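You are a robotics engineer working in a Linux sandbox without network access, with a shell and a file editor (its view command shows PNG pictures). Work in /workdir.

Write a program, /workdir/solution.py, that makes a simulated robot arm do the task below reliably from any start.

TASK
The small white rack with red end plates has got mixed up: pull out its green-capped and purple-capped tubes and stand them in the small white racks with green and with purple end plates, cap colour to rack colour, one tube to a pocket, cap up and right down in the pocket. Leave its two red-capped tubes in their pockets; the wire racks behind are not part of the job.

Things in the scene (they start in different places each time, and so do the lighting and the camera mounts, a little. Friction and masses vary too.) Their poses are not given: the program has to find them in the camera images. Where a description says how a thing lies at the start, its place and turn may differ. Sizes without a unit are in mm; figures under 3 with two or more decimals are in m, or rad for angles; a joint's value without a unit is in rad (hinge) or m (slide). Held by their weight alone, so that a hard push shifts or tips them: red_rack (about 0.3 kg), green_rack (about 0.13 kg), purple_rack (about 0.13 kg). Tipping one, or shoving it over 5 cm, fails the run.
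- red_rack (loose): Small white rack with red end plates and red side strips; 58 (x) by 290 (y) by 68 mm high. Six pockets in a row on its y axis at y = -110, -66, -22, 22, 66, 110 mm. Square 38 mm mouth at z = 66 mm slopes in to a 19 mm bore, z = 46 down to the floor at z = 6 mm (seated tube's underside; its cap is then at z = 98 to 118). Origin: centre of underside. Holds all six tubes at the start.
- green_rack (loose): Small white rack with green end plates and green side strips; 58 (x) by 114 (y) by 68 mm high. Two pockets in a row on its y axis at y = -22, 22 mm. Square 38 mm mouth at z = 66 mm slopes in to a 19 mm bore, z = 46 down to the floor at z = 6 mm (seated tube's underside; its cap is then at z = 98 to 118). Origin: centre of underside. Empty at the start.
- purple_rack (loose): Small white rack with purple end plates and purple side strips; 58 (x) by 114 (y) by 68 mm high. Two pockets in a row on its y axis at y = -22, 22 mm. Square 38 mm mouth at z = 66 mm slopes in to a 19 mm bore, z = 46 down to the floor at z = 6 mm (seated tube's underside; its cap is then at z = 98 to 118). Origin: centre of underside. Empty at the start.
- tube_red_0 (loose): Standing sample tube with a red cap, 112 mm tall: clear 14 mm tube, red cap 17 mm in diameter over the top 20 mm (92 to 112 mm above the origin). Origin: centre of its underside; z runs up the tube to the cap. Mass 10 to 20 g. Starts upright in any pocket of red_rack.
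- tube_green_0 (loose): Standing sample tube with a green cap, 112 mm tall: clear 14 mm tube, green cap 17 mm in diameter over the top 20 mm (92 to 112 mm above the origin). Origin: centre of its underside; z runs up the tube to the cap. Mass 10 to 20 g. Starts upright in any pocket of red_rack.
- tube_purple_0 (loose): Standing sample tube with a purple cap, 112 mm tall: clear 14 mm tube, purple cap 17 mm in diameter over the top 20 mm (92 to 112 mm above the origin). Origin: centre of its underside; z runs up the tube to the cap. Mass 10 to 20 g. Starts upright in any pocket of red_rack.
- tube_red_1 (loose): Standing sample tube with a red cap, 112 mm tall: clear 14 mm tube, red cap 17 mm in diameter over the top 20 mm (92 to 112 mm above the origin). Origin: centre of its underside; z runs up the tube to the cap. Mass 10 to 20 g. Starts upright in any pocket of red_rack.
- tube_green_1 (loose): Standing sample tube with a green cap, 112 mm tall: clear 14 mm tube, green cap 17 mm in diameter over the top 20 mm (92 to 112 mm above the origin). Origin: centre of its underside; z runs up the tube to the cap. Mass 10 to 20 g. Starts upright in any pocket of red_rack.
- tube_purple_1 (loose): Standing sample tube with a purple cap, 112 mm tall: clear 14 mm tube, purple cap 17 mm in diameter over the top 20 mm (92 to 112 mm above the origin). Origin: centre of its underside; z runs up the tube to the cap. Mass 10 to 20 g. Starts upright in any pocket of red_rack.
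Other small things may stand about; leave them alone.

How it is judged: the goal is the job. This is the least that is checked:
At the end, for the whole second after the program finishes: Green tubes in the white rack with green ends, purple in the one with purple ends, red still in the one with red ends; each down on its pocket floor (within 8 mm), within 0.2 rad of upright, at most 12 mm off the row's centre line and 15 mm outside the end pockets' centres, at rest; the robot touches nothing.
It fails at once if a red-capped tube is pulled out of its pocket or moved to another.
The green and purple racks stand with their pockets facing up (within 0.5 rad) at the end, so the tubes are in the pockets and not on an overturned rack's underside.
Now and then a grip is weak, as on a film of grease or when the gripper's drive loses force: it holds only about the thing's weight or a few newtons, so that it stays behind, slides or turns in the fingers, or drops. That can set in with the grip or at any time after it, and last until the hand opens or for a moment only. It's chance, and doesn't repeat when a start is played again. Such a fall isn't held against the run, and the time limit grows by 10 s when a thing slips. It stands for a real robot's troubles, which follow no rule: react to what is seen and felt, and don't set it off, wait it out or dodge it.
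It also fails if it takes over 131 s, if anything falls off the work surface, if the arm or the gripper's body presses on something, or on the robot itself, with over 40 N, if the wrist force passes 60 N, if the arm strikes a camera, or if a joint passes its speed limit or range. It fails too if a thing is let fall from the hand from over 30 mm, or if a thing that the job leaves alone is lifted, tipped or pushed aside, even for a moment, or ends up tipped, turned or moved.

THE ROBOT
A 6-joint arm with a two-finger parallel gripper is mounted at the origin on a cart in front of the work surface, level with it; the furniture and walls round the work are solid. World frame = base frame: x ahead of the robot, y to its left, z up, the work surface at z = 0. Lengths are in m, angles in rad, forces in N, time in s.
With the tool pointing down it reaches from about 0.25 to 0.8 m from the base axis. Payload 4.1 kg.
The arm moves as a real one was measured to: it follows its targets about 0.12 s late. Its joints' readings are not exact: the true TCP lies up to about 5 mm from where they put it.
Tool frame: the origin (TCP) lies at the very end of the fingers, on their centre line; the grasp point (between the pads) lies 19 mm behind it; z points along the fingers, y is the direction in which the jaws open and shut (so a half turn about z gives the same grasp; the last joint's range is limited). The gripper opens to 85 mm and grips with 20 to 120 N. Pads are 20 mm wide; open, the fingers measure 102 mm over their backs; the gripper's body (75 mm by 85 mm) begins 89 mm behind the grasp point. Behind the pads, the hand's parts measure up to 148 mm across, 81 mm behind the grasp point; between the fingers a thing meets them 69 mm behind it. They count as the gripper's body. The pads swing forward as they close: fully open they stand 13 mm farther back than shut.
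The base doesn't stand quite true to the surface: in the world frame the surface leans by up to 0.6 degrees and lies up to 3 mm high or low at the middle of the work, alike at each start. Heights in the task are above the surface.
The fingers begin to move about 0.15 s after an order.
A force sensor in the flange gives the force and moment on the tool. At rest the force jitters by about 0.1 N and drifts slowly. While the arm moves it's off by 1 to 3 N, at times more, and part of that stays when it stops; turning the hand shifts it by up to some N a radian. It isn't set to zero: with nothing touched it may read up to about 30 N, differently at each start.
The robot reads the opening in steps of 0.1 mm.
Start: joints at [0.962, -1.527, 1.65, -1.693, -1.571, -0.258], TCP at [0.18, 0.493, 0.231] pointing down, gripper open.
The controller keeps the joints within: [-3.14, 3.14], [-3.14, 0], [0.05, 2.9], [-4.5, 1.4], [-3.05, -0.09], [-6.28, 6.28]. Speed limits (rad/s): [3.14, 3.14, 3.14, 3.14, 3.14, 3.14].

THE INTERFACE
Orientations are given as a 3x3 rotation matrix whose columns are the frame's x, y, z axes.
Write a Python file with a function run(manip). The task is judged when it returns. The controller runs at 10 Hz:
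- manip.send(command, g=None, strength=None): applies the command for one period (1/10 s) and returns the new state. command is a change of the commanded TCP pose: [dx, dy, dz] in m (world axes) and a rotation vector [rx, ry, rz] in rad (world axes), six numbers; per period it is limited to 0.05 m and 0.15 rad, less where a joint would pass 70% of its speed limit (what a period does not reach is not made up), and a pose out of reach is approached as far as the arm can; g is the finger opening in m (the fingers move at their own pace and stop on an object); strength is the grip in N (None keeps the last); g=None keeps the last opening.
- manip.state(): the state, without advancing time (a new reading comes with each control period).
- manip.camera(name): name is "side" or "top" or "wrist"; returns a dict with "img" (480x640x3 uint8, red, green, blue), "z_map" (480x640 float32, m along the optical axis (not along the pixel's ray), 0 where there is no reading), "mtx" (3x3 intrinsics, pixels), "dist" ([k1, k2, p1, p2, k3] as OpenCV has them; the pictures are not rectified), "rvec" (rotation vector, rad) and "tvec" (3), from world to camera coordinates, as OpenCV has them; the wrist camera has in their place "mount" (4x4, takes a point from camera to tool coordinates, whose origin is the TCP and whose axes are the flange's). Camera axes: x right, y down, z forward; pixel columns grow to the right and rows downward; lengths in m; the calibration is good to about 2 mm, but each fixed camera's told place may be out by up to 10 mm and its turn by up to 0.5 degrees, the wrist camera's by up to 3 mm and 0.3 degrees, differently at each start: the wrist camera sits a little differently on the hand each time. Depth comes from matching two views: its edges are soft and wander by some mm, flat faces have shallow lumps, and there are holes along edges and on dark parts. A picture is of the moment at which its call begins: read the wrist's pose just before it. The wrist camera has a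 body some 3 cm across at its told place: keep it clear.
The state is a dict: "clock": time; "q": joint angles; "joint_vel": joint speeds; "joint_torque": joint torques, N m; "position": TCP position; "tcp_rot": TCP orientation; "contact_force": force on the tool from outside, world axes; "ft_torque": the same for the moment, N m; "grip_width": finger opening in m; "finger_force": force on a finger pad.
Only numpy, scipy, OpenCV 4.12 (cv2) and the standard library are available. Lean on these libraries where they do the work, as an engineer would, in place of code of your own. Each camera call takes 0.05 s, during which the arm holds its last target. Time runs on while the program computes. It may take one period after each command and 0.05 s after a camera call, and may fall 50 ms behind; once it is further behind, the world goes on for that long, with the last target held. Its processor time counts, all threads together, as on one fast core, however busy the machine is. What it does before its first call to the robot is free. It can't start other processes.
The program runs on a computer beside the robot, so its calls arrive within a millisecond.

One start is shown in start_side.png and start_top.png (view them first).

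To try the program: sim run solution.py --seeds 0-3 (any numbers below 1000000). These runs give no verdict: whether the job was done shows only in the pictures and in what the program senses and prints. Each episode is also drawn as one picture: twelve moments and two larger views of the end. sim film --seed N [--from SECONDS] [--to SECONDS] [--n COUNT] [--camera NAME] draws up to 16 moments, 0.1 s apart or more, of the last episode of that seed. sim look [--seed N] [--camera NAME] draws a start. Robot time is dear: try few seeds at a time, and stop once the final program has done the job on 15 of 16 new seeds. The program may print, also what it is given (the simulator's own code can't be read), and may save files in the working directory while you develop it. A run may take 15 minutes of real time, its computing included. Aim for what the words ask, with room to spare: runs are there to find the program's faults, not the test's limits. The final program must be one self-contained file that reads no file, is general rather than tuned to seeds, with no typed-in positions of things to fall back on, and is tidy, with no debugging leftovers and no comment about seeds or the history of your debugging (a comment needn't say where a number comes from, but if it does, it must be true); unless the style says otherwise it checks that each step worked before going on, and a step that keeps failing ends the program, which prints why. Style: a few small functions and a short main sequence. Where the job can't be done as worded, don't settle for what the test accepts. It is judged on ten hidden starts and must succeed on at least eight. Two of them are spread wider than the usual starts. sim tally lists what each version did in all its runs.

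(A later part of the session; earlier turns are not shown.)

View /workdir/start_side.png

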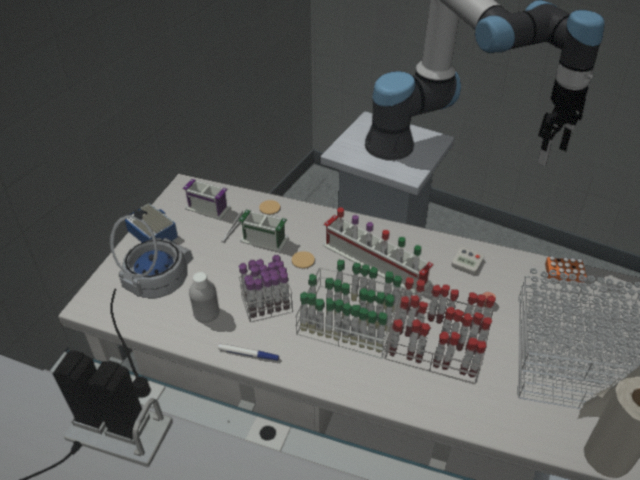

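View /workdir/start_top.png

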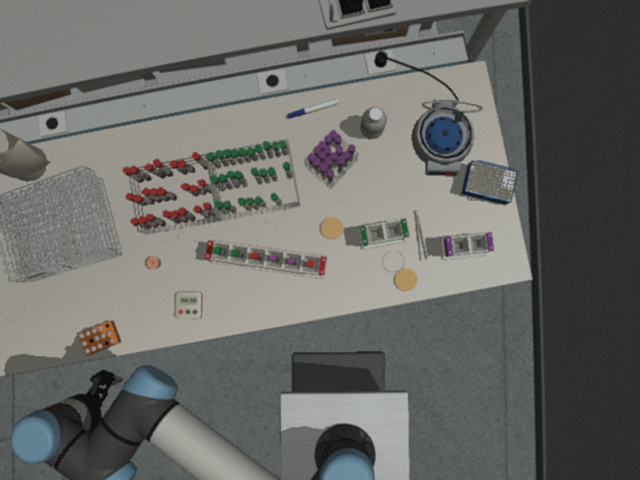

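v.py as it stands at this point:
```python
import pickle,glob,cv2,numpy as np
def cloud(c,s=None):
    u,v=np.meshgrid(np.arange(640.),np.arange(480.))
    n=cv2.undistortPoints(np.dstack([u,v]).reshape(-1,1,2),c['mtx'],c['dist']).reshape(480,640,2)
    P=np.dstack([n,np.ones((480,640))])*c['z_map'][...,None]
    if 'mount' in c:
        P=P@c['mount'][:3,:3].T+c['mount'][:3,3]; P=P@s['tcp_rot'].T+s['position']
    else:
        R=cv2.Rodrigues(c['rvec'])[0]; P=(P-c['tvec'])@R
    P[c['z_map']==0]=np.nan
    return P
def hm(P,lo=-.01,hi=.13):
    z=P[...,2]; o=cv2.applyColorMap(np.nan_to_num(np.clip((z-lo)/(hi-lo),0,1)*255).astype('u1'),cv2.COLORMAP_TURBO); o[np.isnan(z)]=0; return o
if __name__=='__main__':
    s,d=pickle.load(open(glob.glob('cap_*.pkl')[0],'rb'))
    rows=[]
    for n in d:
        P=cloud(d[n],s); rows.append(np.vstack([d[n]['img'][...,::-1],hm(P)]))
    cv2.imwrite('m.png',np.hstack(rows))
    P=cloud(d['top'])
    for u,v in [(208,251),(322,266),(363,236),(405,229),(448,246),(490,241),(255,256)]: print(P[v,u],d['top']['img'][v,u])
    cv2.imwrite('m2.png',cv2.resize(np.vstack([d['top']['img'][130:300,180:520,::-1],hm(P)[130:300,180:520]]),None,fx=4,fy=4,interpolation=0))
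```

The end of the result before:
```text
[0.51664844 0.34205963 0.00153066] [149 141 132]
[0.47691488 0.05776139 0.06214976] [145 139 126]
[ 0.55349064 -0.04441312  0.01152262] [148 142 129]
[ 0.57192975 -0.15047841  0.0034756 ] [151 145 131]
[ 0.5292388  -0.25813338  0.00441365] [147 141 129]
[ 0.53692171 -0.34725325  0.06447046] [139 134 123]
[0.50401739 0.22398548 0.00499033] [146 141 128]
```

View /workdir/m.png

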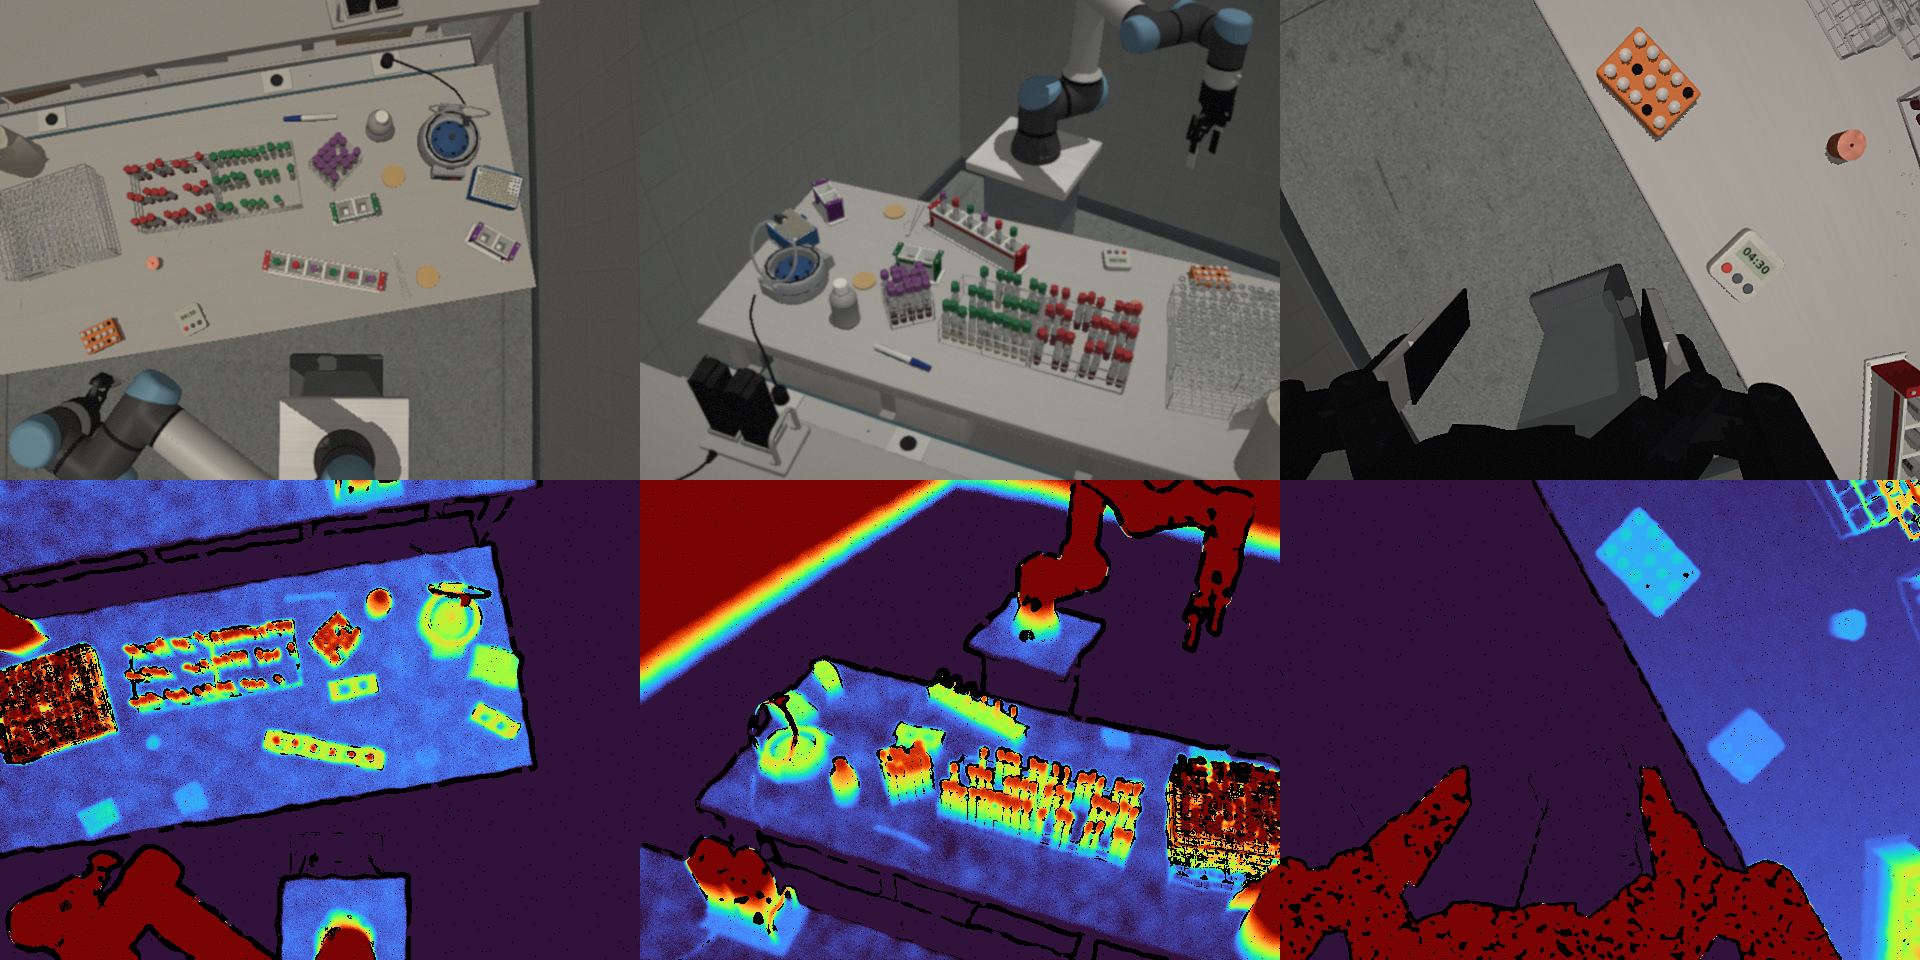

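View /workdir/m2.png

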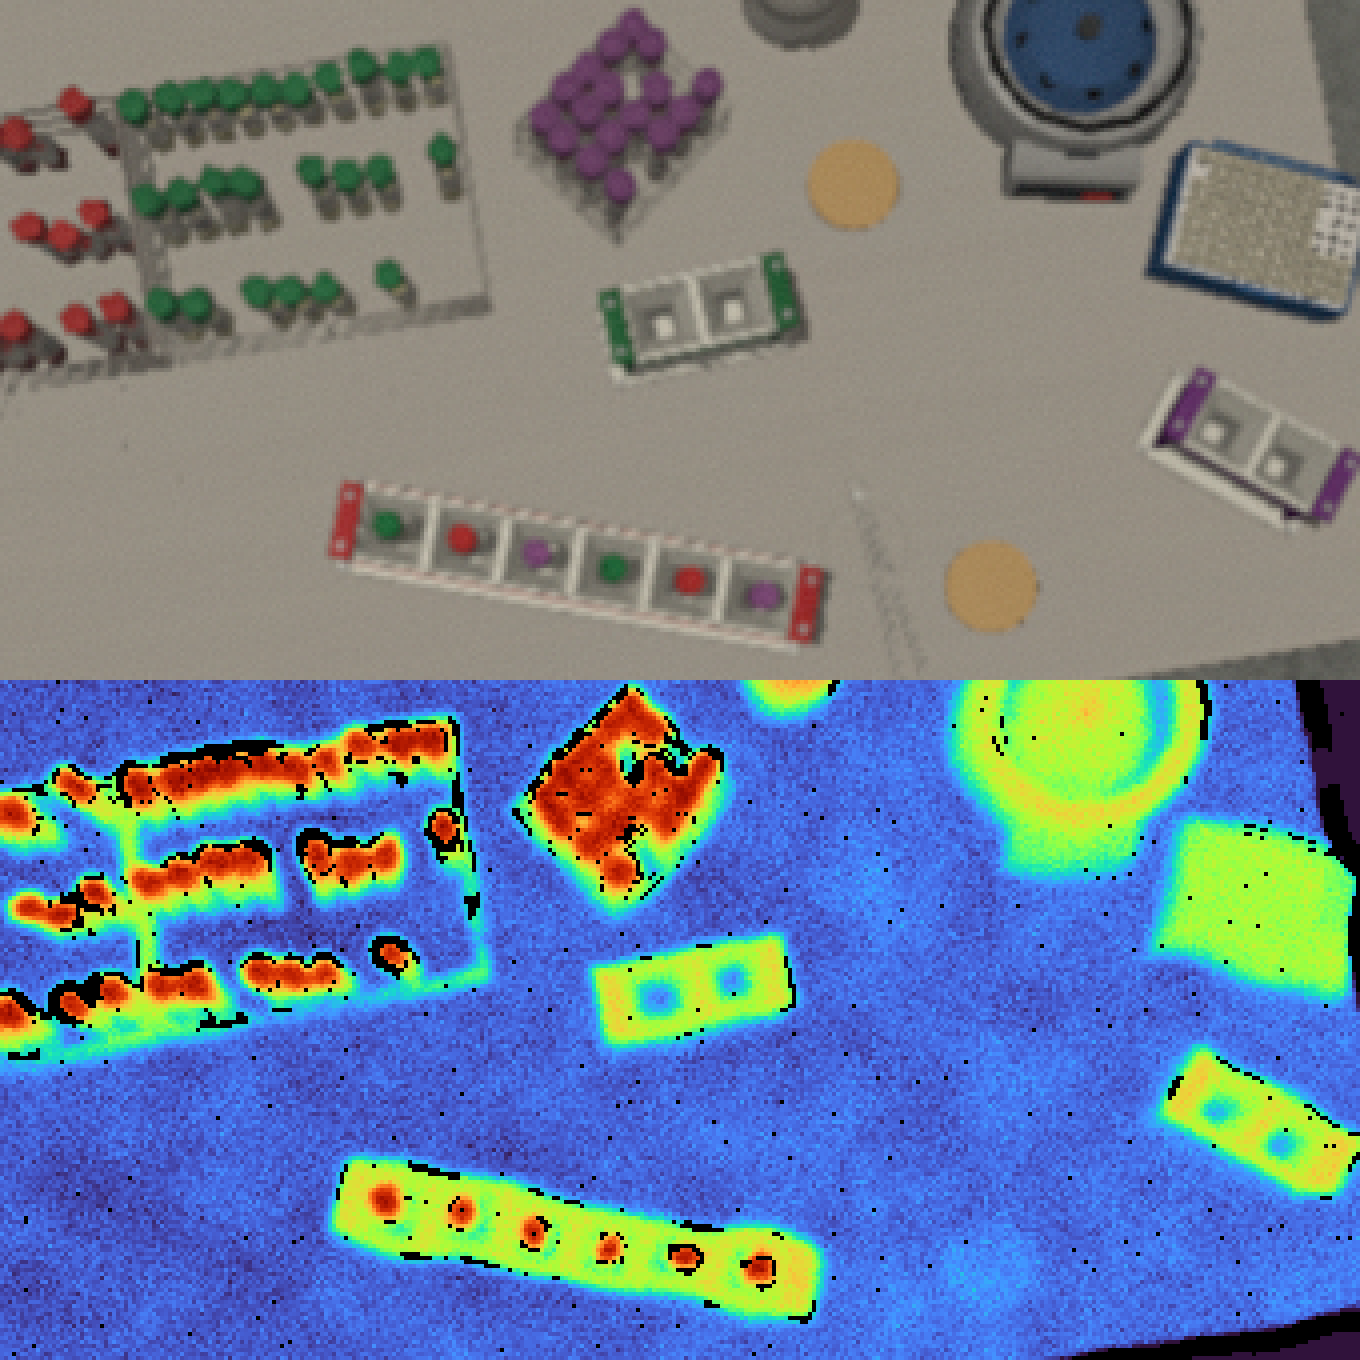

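```bash
cd /workdir; cat > cap2.py <<'E'
import numpy as np, pickle,cv2
from scipy.spatial.transform import Rotation as Ro
from scipy import ndimage
def cloud(c,s=None):
    u,v=np.meshgrid(np.arange(640.),np.arange(480.))
    n=cv2.undistortPoints(np.dstack([u,v]).reshape(-1,1,2),c['mtx'],c['dist']).reshape(480,640,2)
    P=np.dstack([n,np.ones((480,640))])*c['z_map'][...,None]
    if 'mount' in c:
        P=P@c['mount'][:3,:3].T+c['mount'][:3,3]; P=P@s['tcp_rot'].T+s['position']
    else:
        R=cv2.Rodrigues(c['rvec'])[0]; P=(P-c['tvec'])@R
    return P
def down(a): return np.array([[np.cos(a),np.sin(a),0],[np.sin(a),-np.cos(a),0],[0,0,-1]])
def run(m):
    s=m.state(); cur=[s['position'].copy(),s['tcp_rot'].copy()]; out=[]; log=[]
    def snd(*a,**k):
        s=m.send(*a,**k); log.append((cur[0].copy(),s)); return s
    def go(p,R,g=None,v=.25):
        d=np.array(p)-cur[0]; r=Ro.from_matrix(R@cur[1].T).as_rotvec()
        n=int(max(np.linalg.norm(d)/v,np.linalg.norm(r)/.8)*15)+3
        t=np.diff((1-np.cos(np.linspace(0,np.pi,n+1)))/2)
        for k in t:
            cur[0]=cur[0]+d*k; snd(np.r_[d*k,r*k],g=g)
        cur[1]=R
        for i in range(4): s=snd(np.zeros(6))
        print(np.round(s['clock'],1),np.round((s['position']-p)*1e3,2),np.round(s['contact_force'],2),s['grip_width'],s['finger_force'])
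    def snap():
        s=m.state(); c=m.camera('wrist'); out.append((s,c)); return cloud(c,s),c
    P=cloud(m.camera('top'))
    f=lambda u,v:P[v,u]
    a,b=f(266,260),f(381,281); ga,gb=f(334,212),f(375,203); pa,pb=f(477,232),f(514,252)
    def pose(a,b): d=a-b; return (a+b)/2,np.arctan2(d[1],d[0])
    for (x,y) in [(a,b)]:
        c,an=pose(x,y); R=down(an); c[2]=0
        go(c+[0,0,.2]-R[:,0]*.03,R); snap()
        go(c+[0,0,.15]-R[:,0]*.03,R); snap()
        t=c+R[:,0]*.11
        go(t+[0,0,.15],R,g=.05); Q,cc=snap()
    I=cc['img'].astype(int); k=(I[...,1]>1.3*I[...,0])&(I[...,1]>30)&(Q[...,2]>.11)&(Q[...,2]<.13)&(np.linalg.norm(Q[...,:2]-t[:2],axis=2)<.04)
    t=Q[k].mean(0); print(t); t[2]=0
    go(t+[0,0,.15],R); snap()
    go(t+[0,0,.094],R,v=.1); snap()
    for i in range(10):
        s=snd(np.zeros(6),g=0,strength=40); print(s['grip_width'],s['finger_force'],np.round(s['contact_force'],2))
    snap()
    go(t+[0,0,.23],R,v=.15); snap()
    for x,y in [(pa,pb),(ga,gb)]:
        c,an=pose(x,y); R=down(an); c[2]=0
        go(c+[0,0,.23]-R[:,0]*.06,R); snap()
        go(c+[0,0,.18]-R[:,0]*.022,R); snap()
        go(c+[0,0,.23],R)
    go(c+[0,0,.23],down(an-np.pi)); snap()
    pickle.dump((out,log),open('w.pkl','wb'))
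E
sim run cap2.py --seeds 0
cat > v2.py <<'E'
from v import *
out,log=pickle.load(open('w.pkl','rb'))
T=[np.vstack([c['img'][...,::-1],hm(cloud(c,s),hi=.15)]) for s,c in out]
for i in range(4): cv2.imwrite(f'm{i}.png',np.hstack(T[3*i:3*i+3]))
E
python3 v2.py
```

View /workdir/m0.png

View /workdir/m1.png

View /workdir/m2.png

View /workdir/m3.png

```text
seed 0: ran (30.45 s)
  peaks (forces smoothed over 0.04 s; joint_speed as a share of its limit): {'wrist_N': 3.37, 'joint_speed': 0.26}
  printed:
    4.0 [-0.  0. -0.] [  5.98  16.43 -26.93] 0.085359 0.0
    4.9 [-0.    0.    0.01] [  6.1   16.15 -26.31] 0.085359 0.0
    6.4 [-0.01  0.    0.  ] [  6.52  15.88 -26.79] 0.04995 0.0
    [0.47747088 0.16178154 0.11990219]
    7.2 [-0.    0.01  0.01] [  6.38  16.54 -26.64] 0.04995 0.0
    8.8 [-0.01 -0.    0.  ] [  6.19  15.93 -26.05] 0.04995 0.0
    0.04995 0.0 [  6.13  15.96 -26.02]
    0.044067 0.0 [  6.26  15.95 -26.07]
    0.029082 0.0 [  6.23  16.11 -25.97]
    0.014541 35.31105587258935 [  6.25  15.61 -18.11]
    0.014208 40.868205316364765 [  5.99  15.8  -22.85]
    0.014208 40.92376045882702 [  6.37  15.84 -23.71]
    0.016761 6.054737716913223 [  6.19  15.77 -26.39]
    0.017316 0.69559539668262 [  6.43  15.71 -25.95]
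    0.017316 0.898434491828084 [  6.36  15.64 -25.89]
    0.017316 0.9144136402755976 [  6.43  15.83 -26.15]
    11.8 [ 0. -0.  0.] [  6.42  16.2  -26.82] 0.0 0.0
    16.0 [-0.  0. -0.] [ 10.15  16.13 -26.66] 0.0 0.0
    17.0 [-0.  0.  0.] [  9.57  15.07 -26.49] 0.0 0.0
    18.1 [-0.   -0.   -0.01] [  9.55  15.7  -26.77] 0.0 0.0
    20.5 [-0.  0.  0.] [  2.42  14.78 -26.67] 0.0 0.0
    21.6 [-0.01  0.   -0.  ] [  1.98  15.73 -25.96] 0.0 0.0
    22.6 [ 0.  0. -0.] [  2.47  15.6  -26.77] 0.0 0.0
    29.1 [-0. -0. -0.] [ 10.43  -3.02 -26.74] 0.0 0.0
seed 0 drawn, picture: /workdir/pics/film_2_0.png
1 run
```

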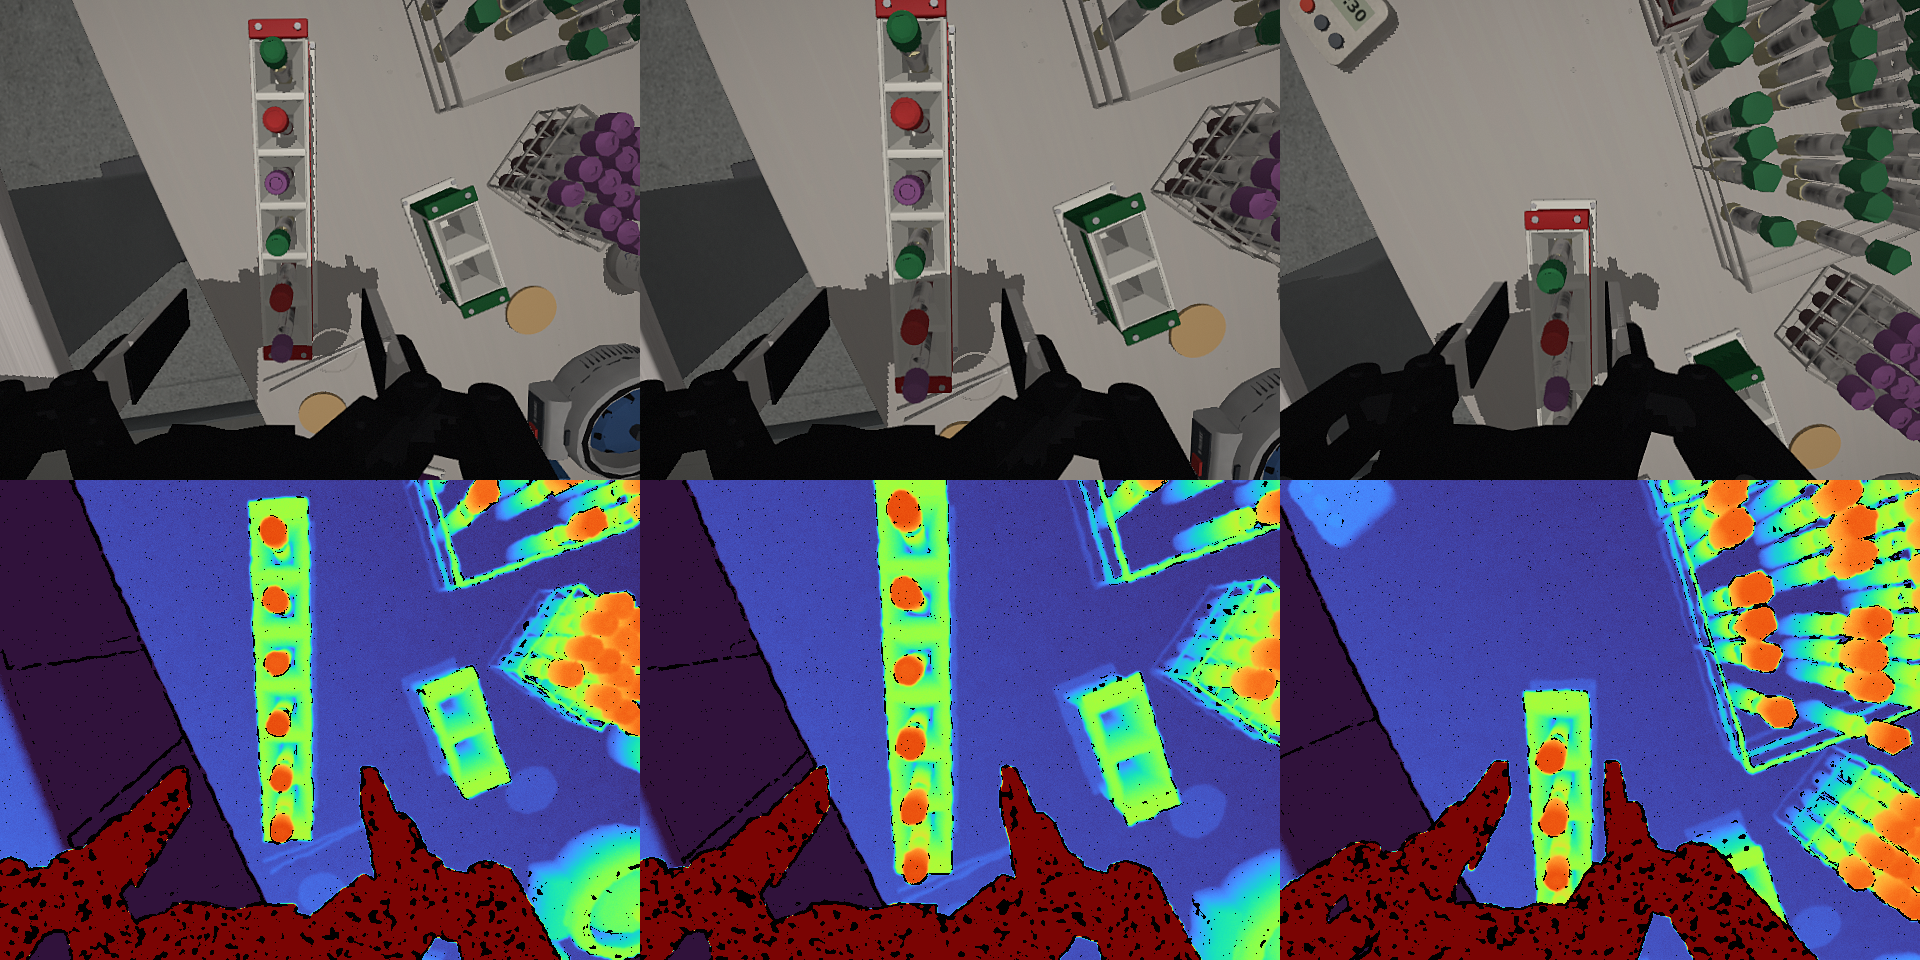

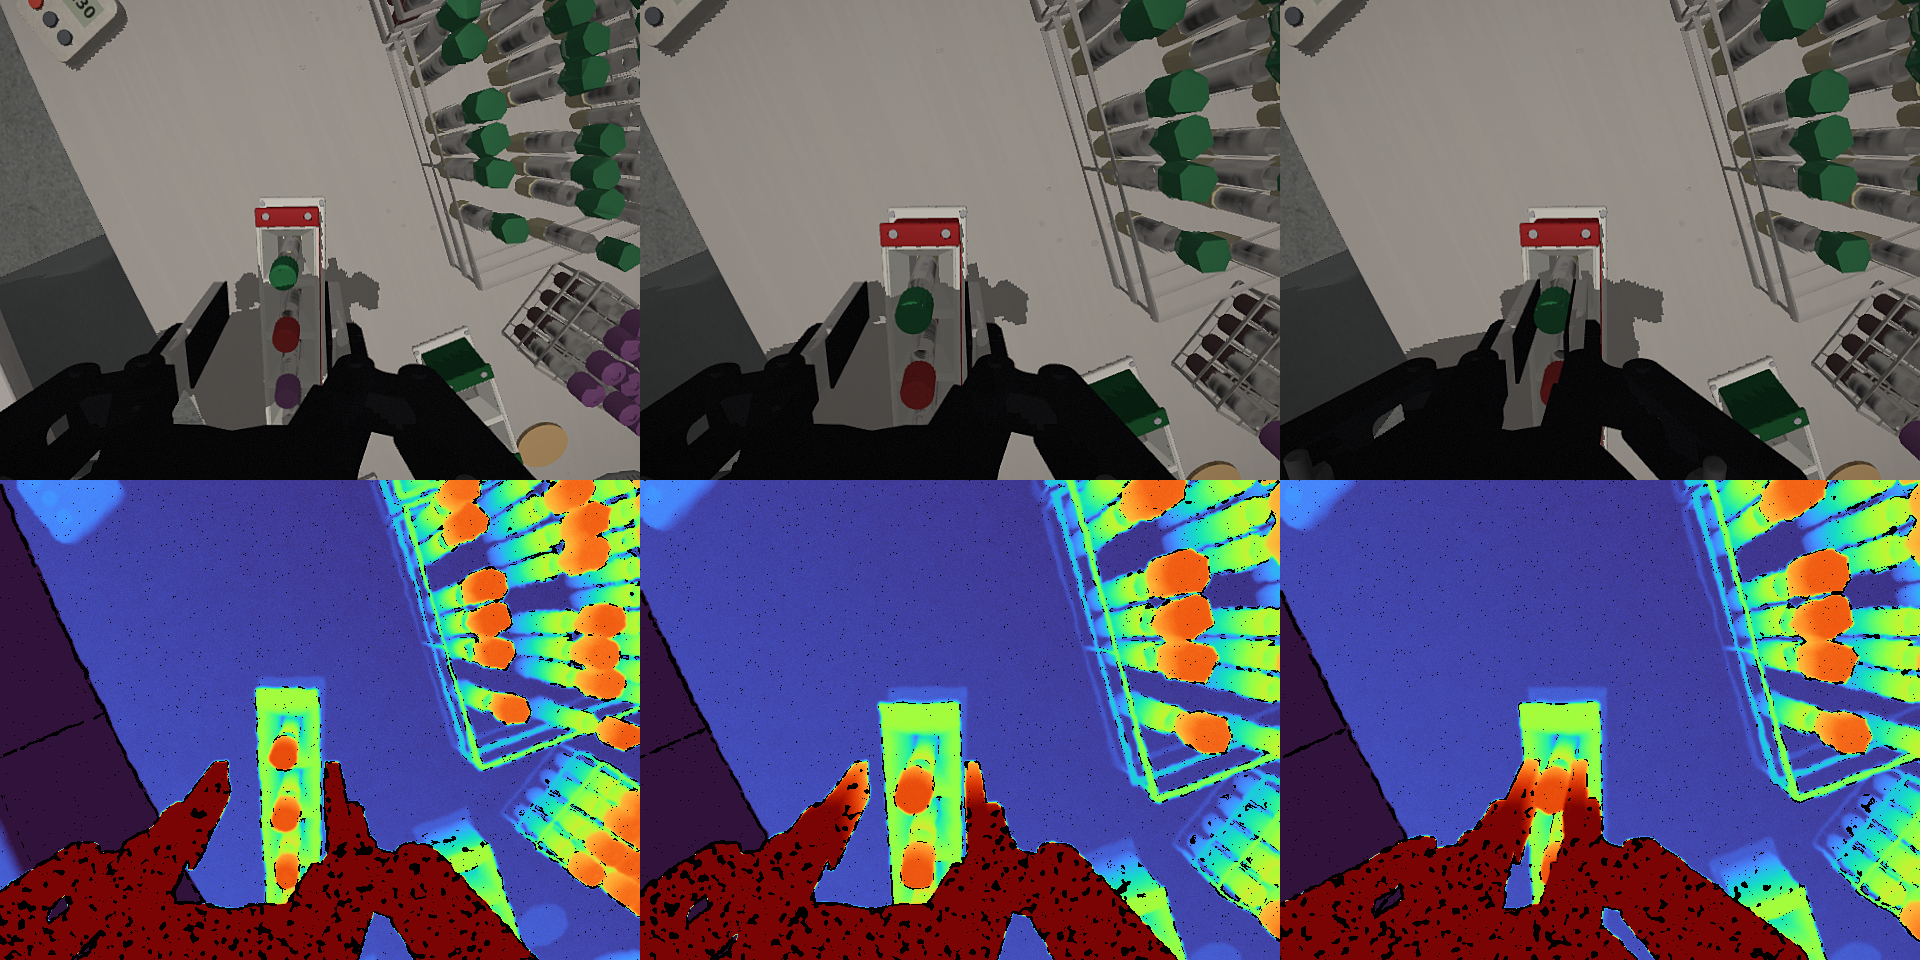

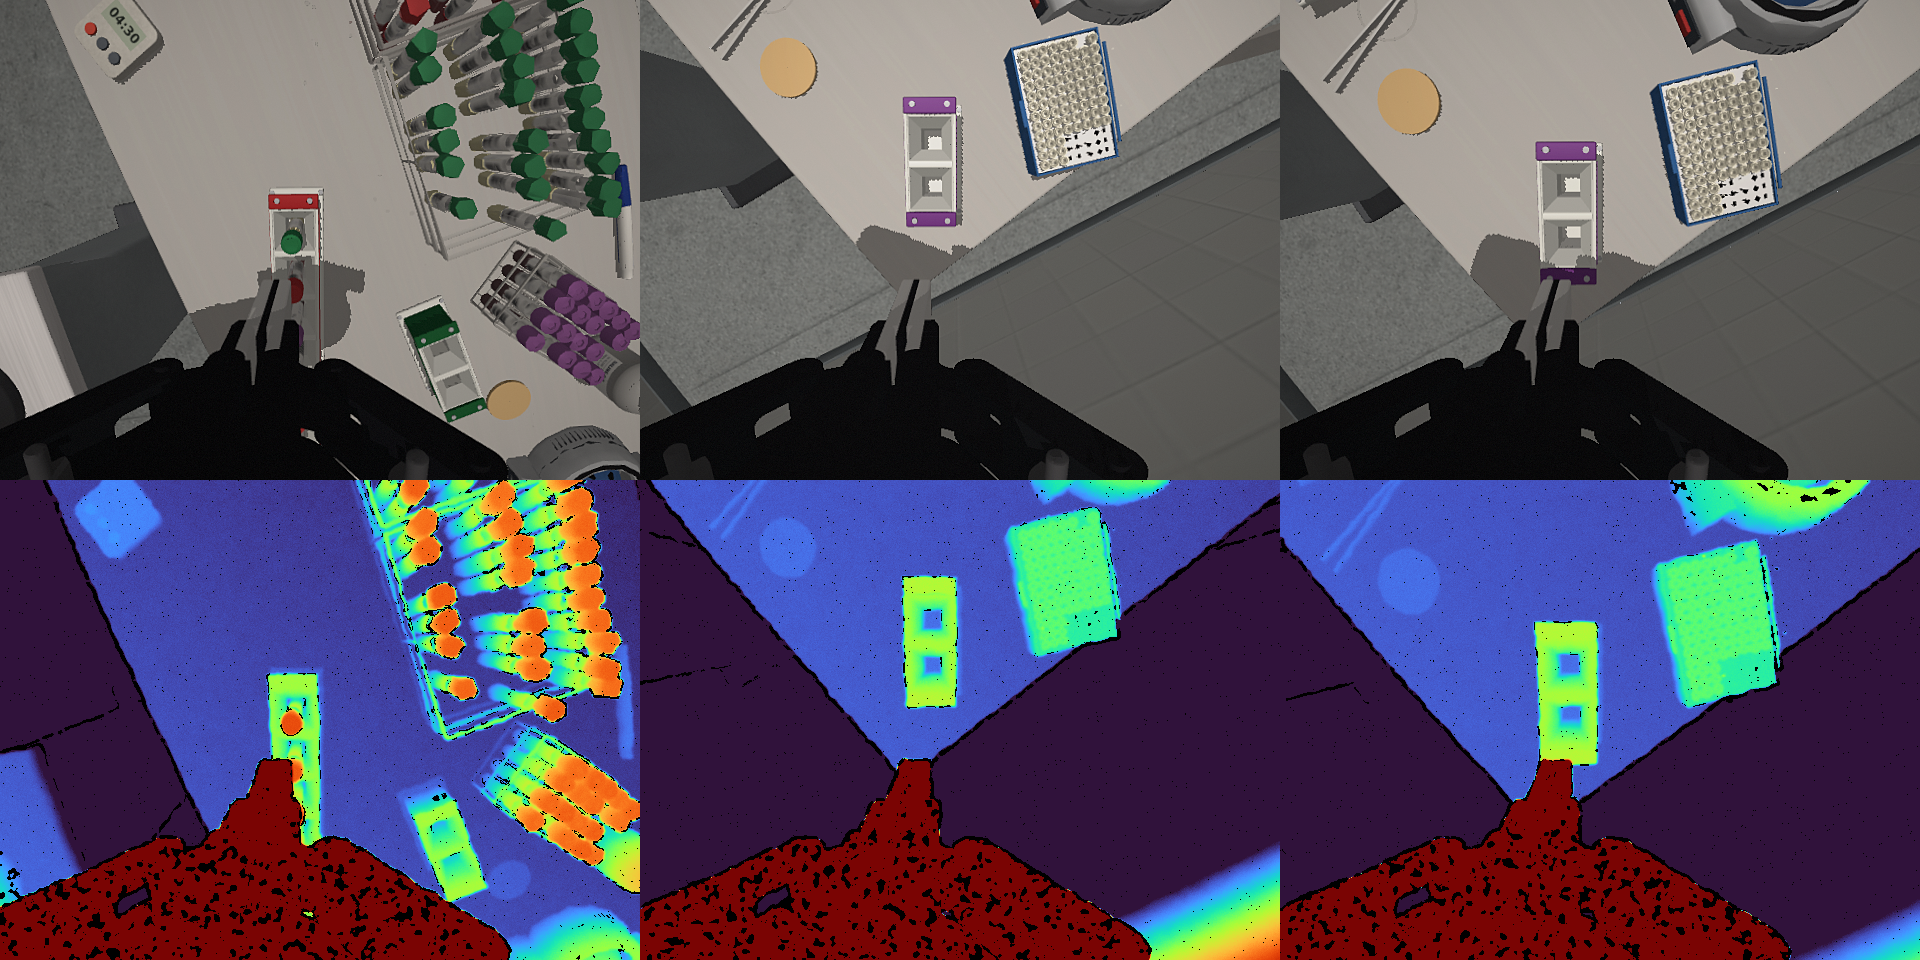

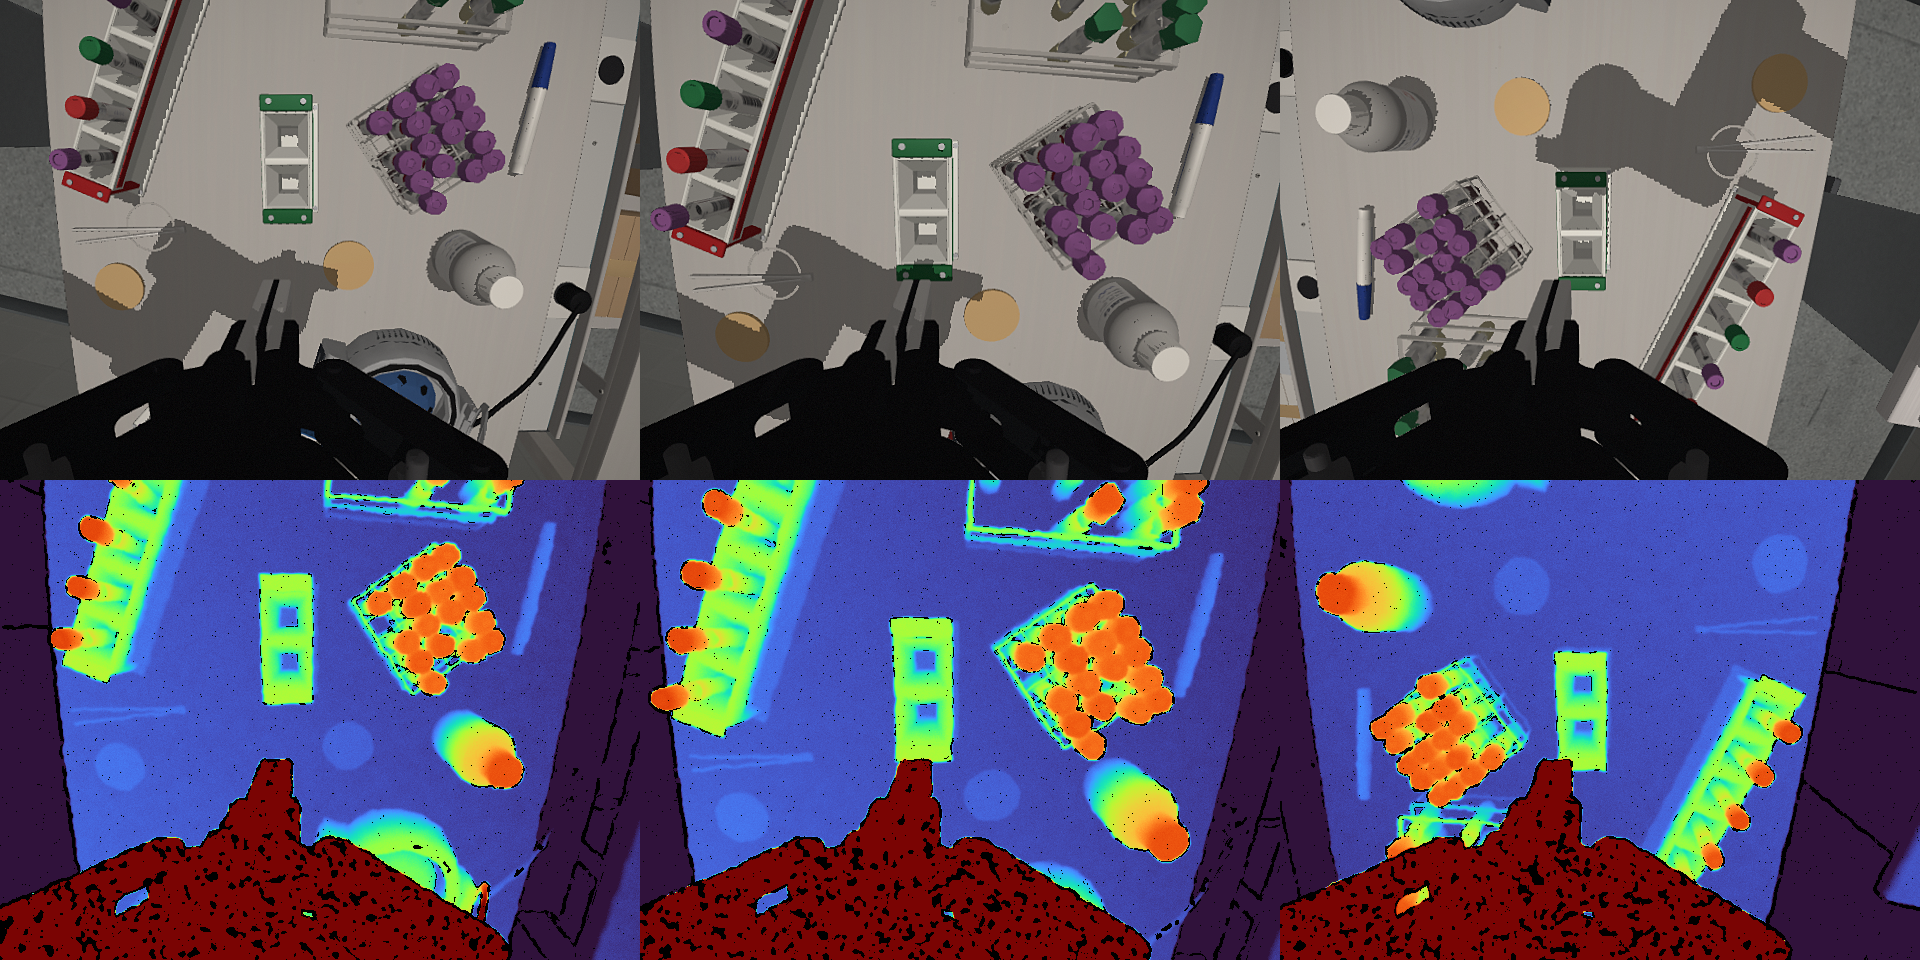

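```bash
cd /workdir; cat > v3.py <<'E'
from v import *
out,log=pickle.load(open('w.pkl','rb'))
rng={'red':(170,8),'green':(55,90),'purple':(128,160)}
def masks(img):
    h=cv2.cvtColor(img,cv2.COLOR_RGB2HSV)
    return h,{k:(((h[...,0].astype(int)-a)%180)<=(b-a)%180)&(h[...,1]>65)&(h[...,2]>20) for k,(a,b) in rng.items()}
for i in [0,5,7,8,9,10,11]:
    s,c=out[i]; P=cloud(c,s); h,M=masks(c['img']); print('--',i, 'table',np.nanmedian(P[...,2][abs(P[...,2])<.01]))
    for k,m in M.items():
        n,l=cv2.connectedComponents((m&(P[...,2]>.03)).astype('u1'))
        for j in range(1,n):
            q=P[l==j]
            if len(q)>120 and (q[:,0].mean()<.56 or q[:,2].mean()<.08):
                top=np.percentile(q[:,2],80); t=q[q[:,2]>top-.004]
                r=cv2.minAreaRect(t[:,:2].astype('f4')*1000)
                print(k,len(q),np.round(np.percentile(q[:,2],[5,50,80,98])*1e3,1),np.round(t.mean(0)*1e3,1),np.round(r[0],1),np.round(r[1],1),np.percentile(h[l==j],[5,50,95],axis=0).T.astype(int).tolist())
for f in range(1,7):
    I=cv2.imread(f'pics/look_{f}.png')[...,::-1].copy(); h,M=masks(I)
    print(f,{k:np.percentile(h[m],[5,50,95],axis=0).T.astype(int).tolist() for k,m in M.items()})
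for p,s in log[85:125]: print(round(s['clock'],1),np.round(s['position'][2],4),s['grip_width'],round(s['finger_force'],2),np.round(s['contact_force'],1))
cv2.imwrite('m.png',np.hstack([cv2.resize(out[10][1]['img'][100:330,200:360,::-1],None,fx=4,fy=4),cv2.resize(out[10][1]['img'][40:270,0:160,::-1],None,fx=4,fy=4)]))
E
python3 v3.py
```

View /workdir/m.png

```text
-- 0 table 0.0016221434298814286
red 1052 [58.6 69.3 70.1 75.2] [480.6 186.7  69.7] [479.5 184.6] [21.1 44.4] [[0, 0, 179], [125, 177, 220], [66, 150, 157]]
red 545 [104.4 118.2 119.  120.1] [468.8 117.4 118.4] [468.4 117.4] [14.9 16.5] [[0, 0, 2], [162, 186, 204], [62, 147, 161]]
red 536 [ 81.5 118.6 120.3 121.2] [446.1 -11.4 119.7] [445.6 -12.5] [16.2 14.7] [[0, 1, 179], [137, 190, 210], [64, 73, 78]]
red 259 [58.1 72.  73.  96.3] [445.4 -82.8  73.8] [447.8 -76. ] [34.9 17.4] [[0, 173, 179], [133, 214, 251], [57, 67, 69]]
green 684 [102.  120.6 121.5 122.6] [476.2 159.8 120.9] [476.2 160.6] [16.8 15.2] [[69, 70, 72], [158, 166, 208], [34, 87, 99]]
green 870 [39.8 69.  69.7 70.8] [595.1  28.7  69.1] [595.9  28.6] [47.4 12.8] [[68, 69, 70], [152, 170, 214], [30, 72, 77]]
green 499 [ 94.8 120.5 121.5 122.5] [452.8  32.  120.9] [452.6  31.1] [15.3 14.7] [[69, 70, 72], [159, 165, 200], [44, 90, 99]]
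green 707 [48.6 69.5 70.4 71.3] [618.6 -66.9  69.6] [619.3 -68.4] [45. 15.] [[67, 69, 70], [112, 177, 242], [31, 68, 72]]
purple 467 [103.6 117.9 119.  120.2] [461.2  75.2 118.2] [461.2  75.4] [16.  14.9] [[150, 151, 152], [99, 103, 117], [52, 118, 124]]
purple 491 [102.  120.1 121.5 122.8] [437.4 -53.2 120.8] [436.3 -54.2] [17.7 15.9] [[149, 150, 153], [95, 104, 120], [50, 54, 59]]
-- 5 table 0.0009572160442984368
red 1776 [55.1 69.8 70.5 71.3] [481.  187.2  69.9] [480.6 187. ] [13.7 45.1] [[0, 0, 179], [155, 198, 228], [90, 134, 140]]
red 484 [ 94.5 115.4 120.2 182.1] [469.9 130.2 130. ] [476.9 143.4] [67.8  5.3] [[0, 1, 179], [165, 192, 213], [46, 65, 74]]
green 1338 [104.3 121.1 121.9 129.8] [477.1 162.2 121.8] [476.9 160.5] [18.  16.4] [[69, 71, 72], [157, 172, 194], [41, 46, 57]]
green 2436 [32.2 53.6 69.9 71.4] [600.2  31.8  70.7] [568.2  80. ] [ 35.1 151.2] [[67, 69, 72], [165, 187, 224], [28, 31, 66]]
-- 7 table 0.005127211723016251
purple 789 [60.6 73.4 74.3 75.4] [ 553.  -312.3   73.6] [ 553.2 -312. ] [13.4 43.3] [[145, 146, 147], [106, 119, 149], [91, 142, 149]]
purple 634 [60.6 74.2 75.2 76.2] [ 505.9 -398.7   74.3] [ 505.8 -399.7] [13.5 41.6] [[145, 146, 146], [125, 137, 184], [83, 125, 134]]
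-- 8 table 0.004963643695877568
purple 982 [64.7 73.6 74.4 75.3] [ 553.9 -312.9   73.6] [ 553.4 -312.7] [12.7 44.9] [[145, 146, 147], [117, 125, 161], [93, 128, 137]]
purple 685 [69.9 74.4 75.3 93.3] [ 508.8 -398.6   75.3] [ 508.2 -396.7] [19.7 44.4] [[143, 145, 146], [137, 152, 197], [46, 57, 63]]
-- 9 table 0.0028471430987806745
red 1174 [51.4 60.6 63.7 66.1] [472.2   3.7  62.9] [472.6   5.5] [173.9   3. ] [[0, 2, 179], [103, 216, 246], [55, 60, 129]]
red 608 [ 95.6 118.7 122.2 123.3] [448.3 -12.6 121.7] [447.1 -12.7] [13.7 15.8] [[0, 0, 179], [181, 187, 208], [64, 131, 154]]
red 789 [41.5 74.  75.1 76.2] [434.9 -82.7  74.3] [433.6 -83.7] [14.3 44.9] [[0, 0, 179], [116, 203, 241], [60, 136, 140]]
green 677 [104.6 121.3 123.3 124.5] [454.8  30.9 122.7] [453.   30.8] [14.3 18. ] [[69, 70, 72], [159, 168, 211], [37, 83, 94]]
green 766 [62.8 71.2 72.  73. ] [597.7  28.2  71.2] [596.9  28.3] [42.7 12.8] [[68, 69, 70], [129, 138, 189], [50, 99, 106]]
green 639 [61.1 72.  72.8 73.8] [619.6 -67.6  72.1] [619.8 -68.7] [42.3 13.7] [[68, 69, 70], [141, 160, 233], [56, 83, 92]]
purple 550 [102.4 120.6 123.5 124.9] [439.4 -54.8 122.9] [438.1 -55.4] [15.9 14.5] [[149, 151, 152], [97, 103, 122], [49, 66, 120]]
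-- 10 table 0.0024599925149176582
red 2662 [51.  62.3 73.6 75.8] [435.8 -82.3  74.4] [434.3 -78.1] [26.9 46. ] [[0, 1, 179], [102, 211, 246], [55, 65, 139]]
red 880 [ 94.2 118.6 122.1 123.2] [448.5 -12.3 121.6] [446.6 -12.6] [15.6 17.4] [[0, 0, 179], [174, 187, 208], [65, 101, 154]]
green 925 [ 99.3 120.5 123.  124.1] [455.6  31.1 122.4] [454.  31.] [17.2 14.8] [[69, 70, 72], [159, 166, 204], [39, 74, 95]]
green 978 [67.5 71.3 72.  73. ] [597.4  28.6  71.2] [597.3  28.6] [45.2 12.7] [[68, 69, 70], [135, 146, 192], [59, 94, 104]]
green 758 [67.9 72.1 72.9 80.5] [619.7 -67.3  72.5] [619.9 -68. ] [43.9 14.6] [[67, 69, 71], [121, 175, 228], [35, 41, 84]]
purple 948 [102.1 118.3 120.3 121.7] [463.1  75.3 119.7] [461.8  75.8] [14.6 17.6] [[149, 151, 152], [97, 102, 119], [46, 62, 115]]
purple 765 [ 96.  119.5 123.4 125. ] [439.7 -54.5 123. ] [438.  -55.1] [17.3 14.8] [[149, 151, 153], [97, 103, 118], [52, 67, 120]]
-- 11 table 0.0034071028050121632
red 729 [47.6 72.4 73.4 74.5] [436.2 -80.   72.7] [434.9 -80. ] [12.7 47.1] [[0, 0, 179], [122, 200, 228], [65, 148, 154]]
red 975 [49.4 59.5 62.7 65.2] [475.8  17.6  61.9] [476.6  22.2] [200.7   4.2] [[0, 2, 179], [82, 215, 242], [61, 67, 128]]
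red 496 [ 98.4 117.9 120.7 121.9] [448.5 -10.7 120.2] [447.1 -10.3] [15.7 16.9] [[0, 0, 179], [140, 185, 206], [71, 139, 167]]
green 669 [59.3 71.9 72.6 73.5] [621.7 -64.7  71.9] [621.6 -64.9] [44.3 11.8] [[68, 70, 71], [146, 170, 231], [35, 44, 48]]
green 458 [62.5 71.1 72.1 88.9] [595.   28.6  72.5] [598.8  27.4] [25.2 45.2] [[68, 69, 70], [121, 146, 231], [40, 97, 107]]
green 441 [ 94.9 118.6 121.6 122.6] [455.8  32.5 121.2] [454.3  33.7] [14.9 16.9] [[69, 70, 72], [143, 165, 224], [41, 74, 105]]
purple 470 [100.5 120.1 121.8 122.9] [440.7 -52.3 121.2] [439.9 -51.9] [14.1 17.1] [[149, 151, 152], [96, 101, 121], [55, 87, 130]]
purple 390 [100.6 116.2 119.4 120.4] [463.8  76.3 118.7] [462.9  77.9] [13.5 17.4] [[149, 151, 152], [98, 102, 127], [52, 60, 130]]
1 {'red': [[0, 2, 8], [78, 163, 190], [54, 131, 146]], 'green': [[58, 68, 89], [69, 125, 161], [58, 87, 98]], 'purple': [[151, 158, 160], [85, 102, 123], [65, 101, 109]]}
2 {'red': [[0, 2, 178], [73, 158, 184], [47, 133, 157]], 'green': [[60, 69, 90], [69, 140, 165], [49, 93, 104]], 'purple': [[148, 155, 159], [74, 99, 134], [63, 100, 113]]}
3 {'red': [[0, 1, 178], [72, 149, 180], [57, 134, 174]], 'green': [[62, 69, 72], [71, 138, 158], [57, 95, 105]], 'purple': [[147, 153, 157], [71, 98, 115], [63, 99, 122]]}
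4 {'red': [[0, 2, 179], [74, 157, 185], [45, 120, 162]], 'green': [[63, 71, 74], [71, 144, 170], [42, 87, 106]], 'purple': [[142, 145, 156], [72, 104, 130], [31, 100, 122]]}
5 {'red': [[0, 3, 179], [73, 153, 185], [41, 116, 158]], 'green': [[61, 72, 75], [70, 143, 170], [36, 84, 105]], 'purple': [[143, 147, 158], [71, 100, 119], [27, 94, 128]]}
6 {'red': [[0, 1, 179], [71, 136, 161], [57, 108, 143]], 'green': [[63, 68, 71], [70, 98, 117], [61, 80, 100]], 'purple': [[144, 147, 154], [67, 79, 98], [26, 91, 118]]}
8.9 0.094 0.04995 0.0 [  6.1  16.  -26. ]
9.0 0.094 0.044067 0.0 [  6.3  15.9 -26.1]
9.1 0.094 0.029082 0.0 [  6.2  16.1 -26. ]
9.2 0.0941 0.014541 35.31 [  6.2  15.6 -18.1]
9.3 0.0942 0.014208 40.87 [  6.   15.8 -22.9]
9.4 0.0942 0.014208 40.92 [  6.4  15.8 -23.7]
9.5 0.0941 0.016761 6.05 [  6.2  15.8 -26.4]
9.6 0.094 0.017316 0.7 [  6.4  15.7 -25.9]
9.7 0.094 0.017316 0.9 [  6.4  15.6 -25.9]
9.8 0.094 0.017316 0.91 [  6.4  15.8 -26.1]
9.9 0.0942 0.017316 0.92 [  6.4  15.7 -26.2]
10.1 0.0957 0.017316 0.91 [  6.   16.3 -26.9]
10.2 0.0993 0.017316 0.91 [  6.8  16.7 -27.1]
10.2 0.1054 0.017205 0.91 [  5.7  16.1 -27. ]
10.3 0.1136 0.017094 0.91 [  6.2  15.3 -27.3]
10.4 0.1237 0.00444 0.0 [  6.2  16.9 -27.6]
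10.6 0.1352 0.0 0.0 [  6.6  16.  -26.4]
10.7 0.1478 0.0 0.0 [  7.   15.3 -26.2]
10.8 0.1609 0.0 0.0 [  5.9  15.3 -26.2]
10.8 0.1741 0.0 0.0 [  5.9  15.7 -27.1]
10.9 0.1868 0.0 0.0 [  7.2  15.6 -27.1]
11.1 0.1985 0.0 0.0 [  7.3  16.1 -26.6]
11.2 0.2089 0.0 0.0 [  5.7  16.  -27.1]
11.2 0.2174 0.0 0.0 [  6.1  16.2 -26.5]
11.3 0.2238 0.0 0.0 [  5.7  16.2 -26.7]
11.4 0.2279 0.0 0.0 [  6.3  15.9 -27.1]
11.6 0.2296 0.0 0.0 [  6.5  16.4 -26.7]
11.7 0.2299 0.0 0.0 [  6.4  16.4 -26.7]
11.8 0.23 0.0 0.0 [  6.5  16.1 -26.8]
11.8 0.23 0.0 0.0 [  6.4  16.2 -26.8]
12.0 0.23 0.0 0.0 [  6.5  16.2 -27. ]
12.1 0.23 0.0 0.0 [  6.4  16.3 -26.9]
12.2 0.23 0.0 0.0 [  6.5  16.4 -26.3]
12.3 0.23 0.0 0.0 [  5.9  17.1 -26.8]
12.4 0.23 0.0 0.0 [  5.5  16.9 -27.1]
12.5 0.23 0.0 0.0 [  6.9  17.3 -26.5]
12.6 0.23 0.0 0.0 [  7.   17.4 -26. ]
12.7 0.23 0.0 0.0 [  6.5  15.9 -26.4]
12.8 0.23 0.0 0.0 [  6.6  17.  -26.6]
12.9 0.23 0.0 0.0 [  6.5  16.4 -26.9]
```

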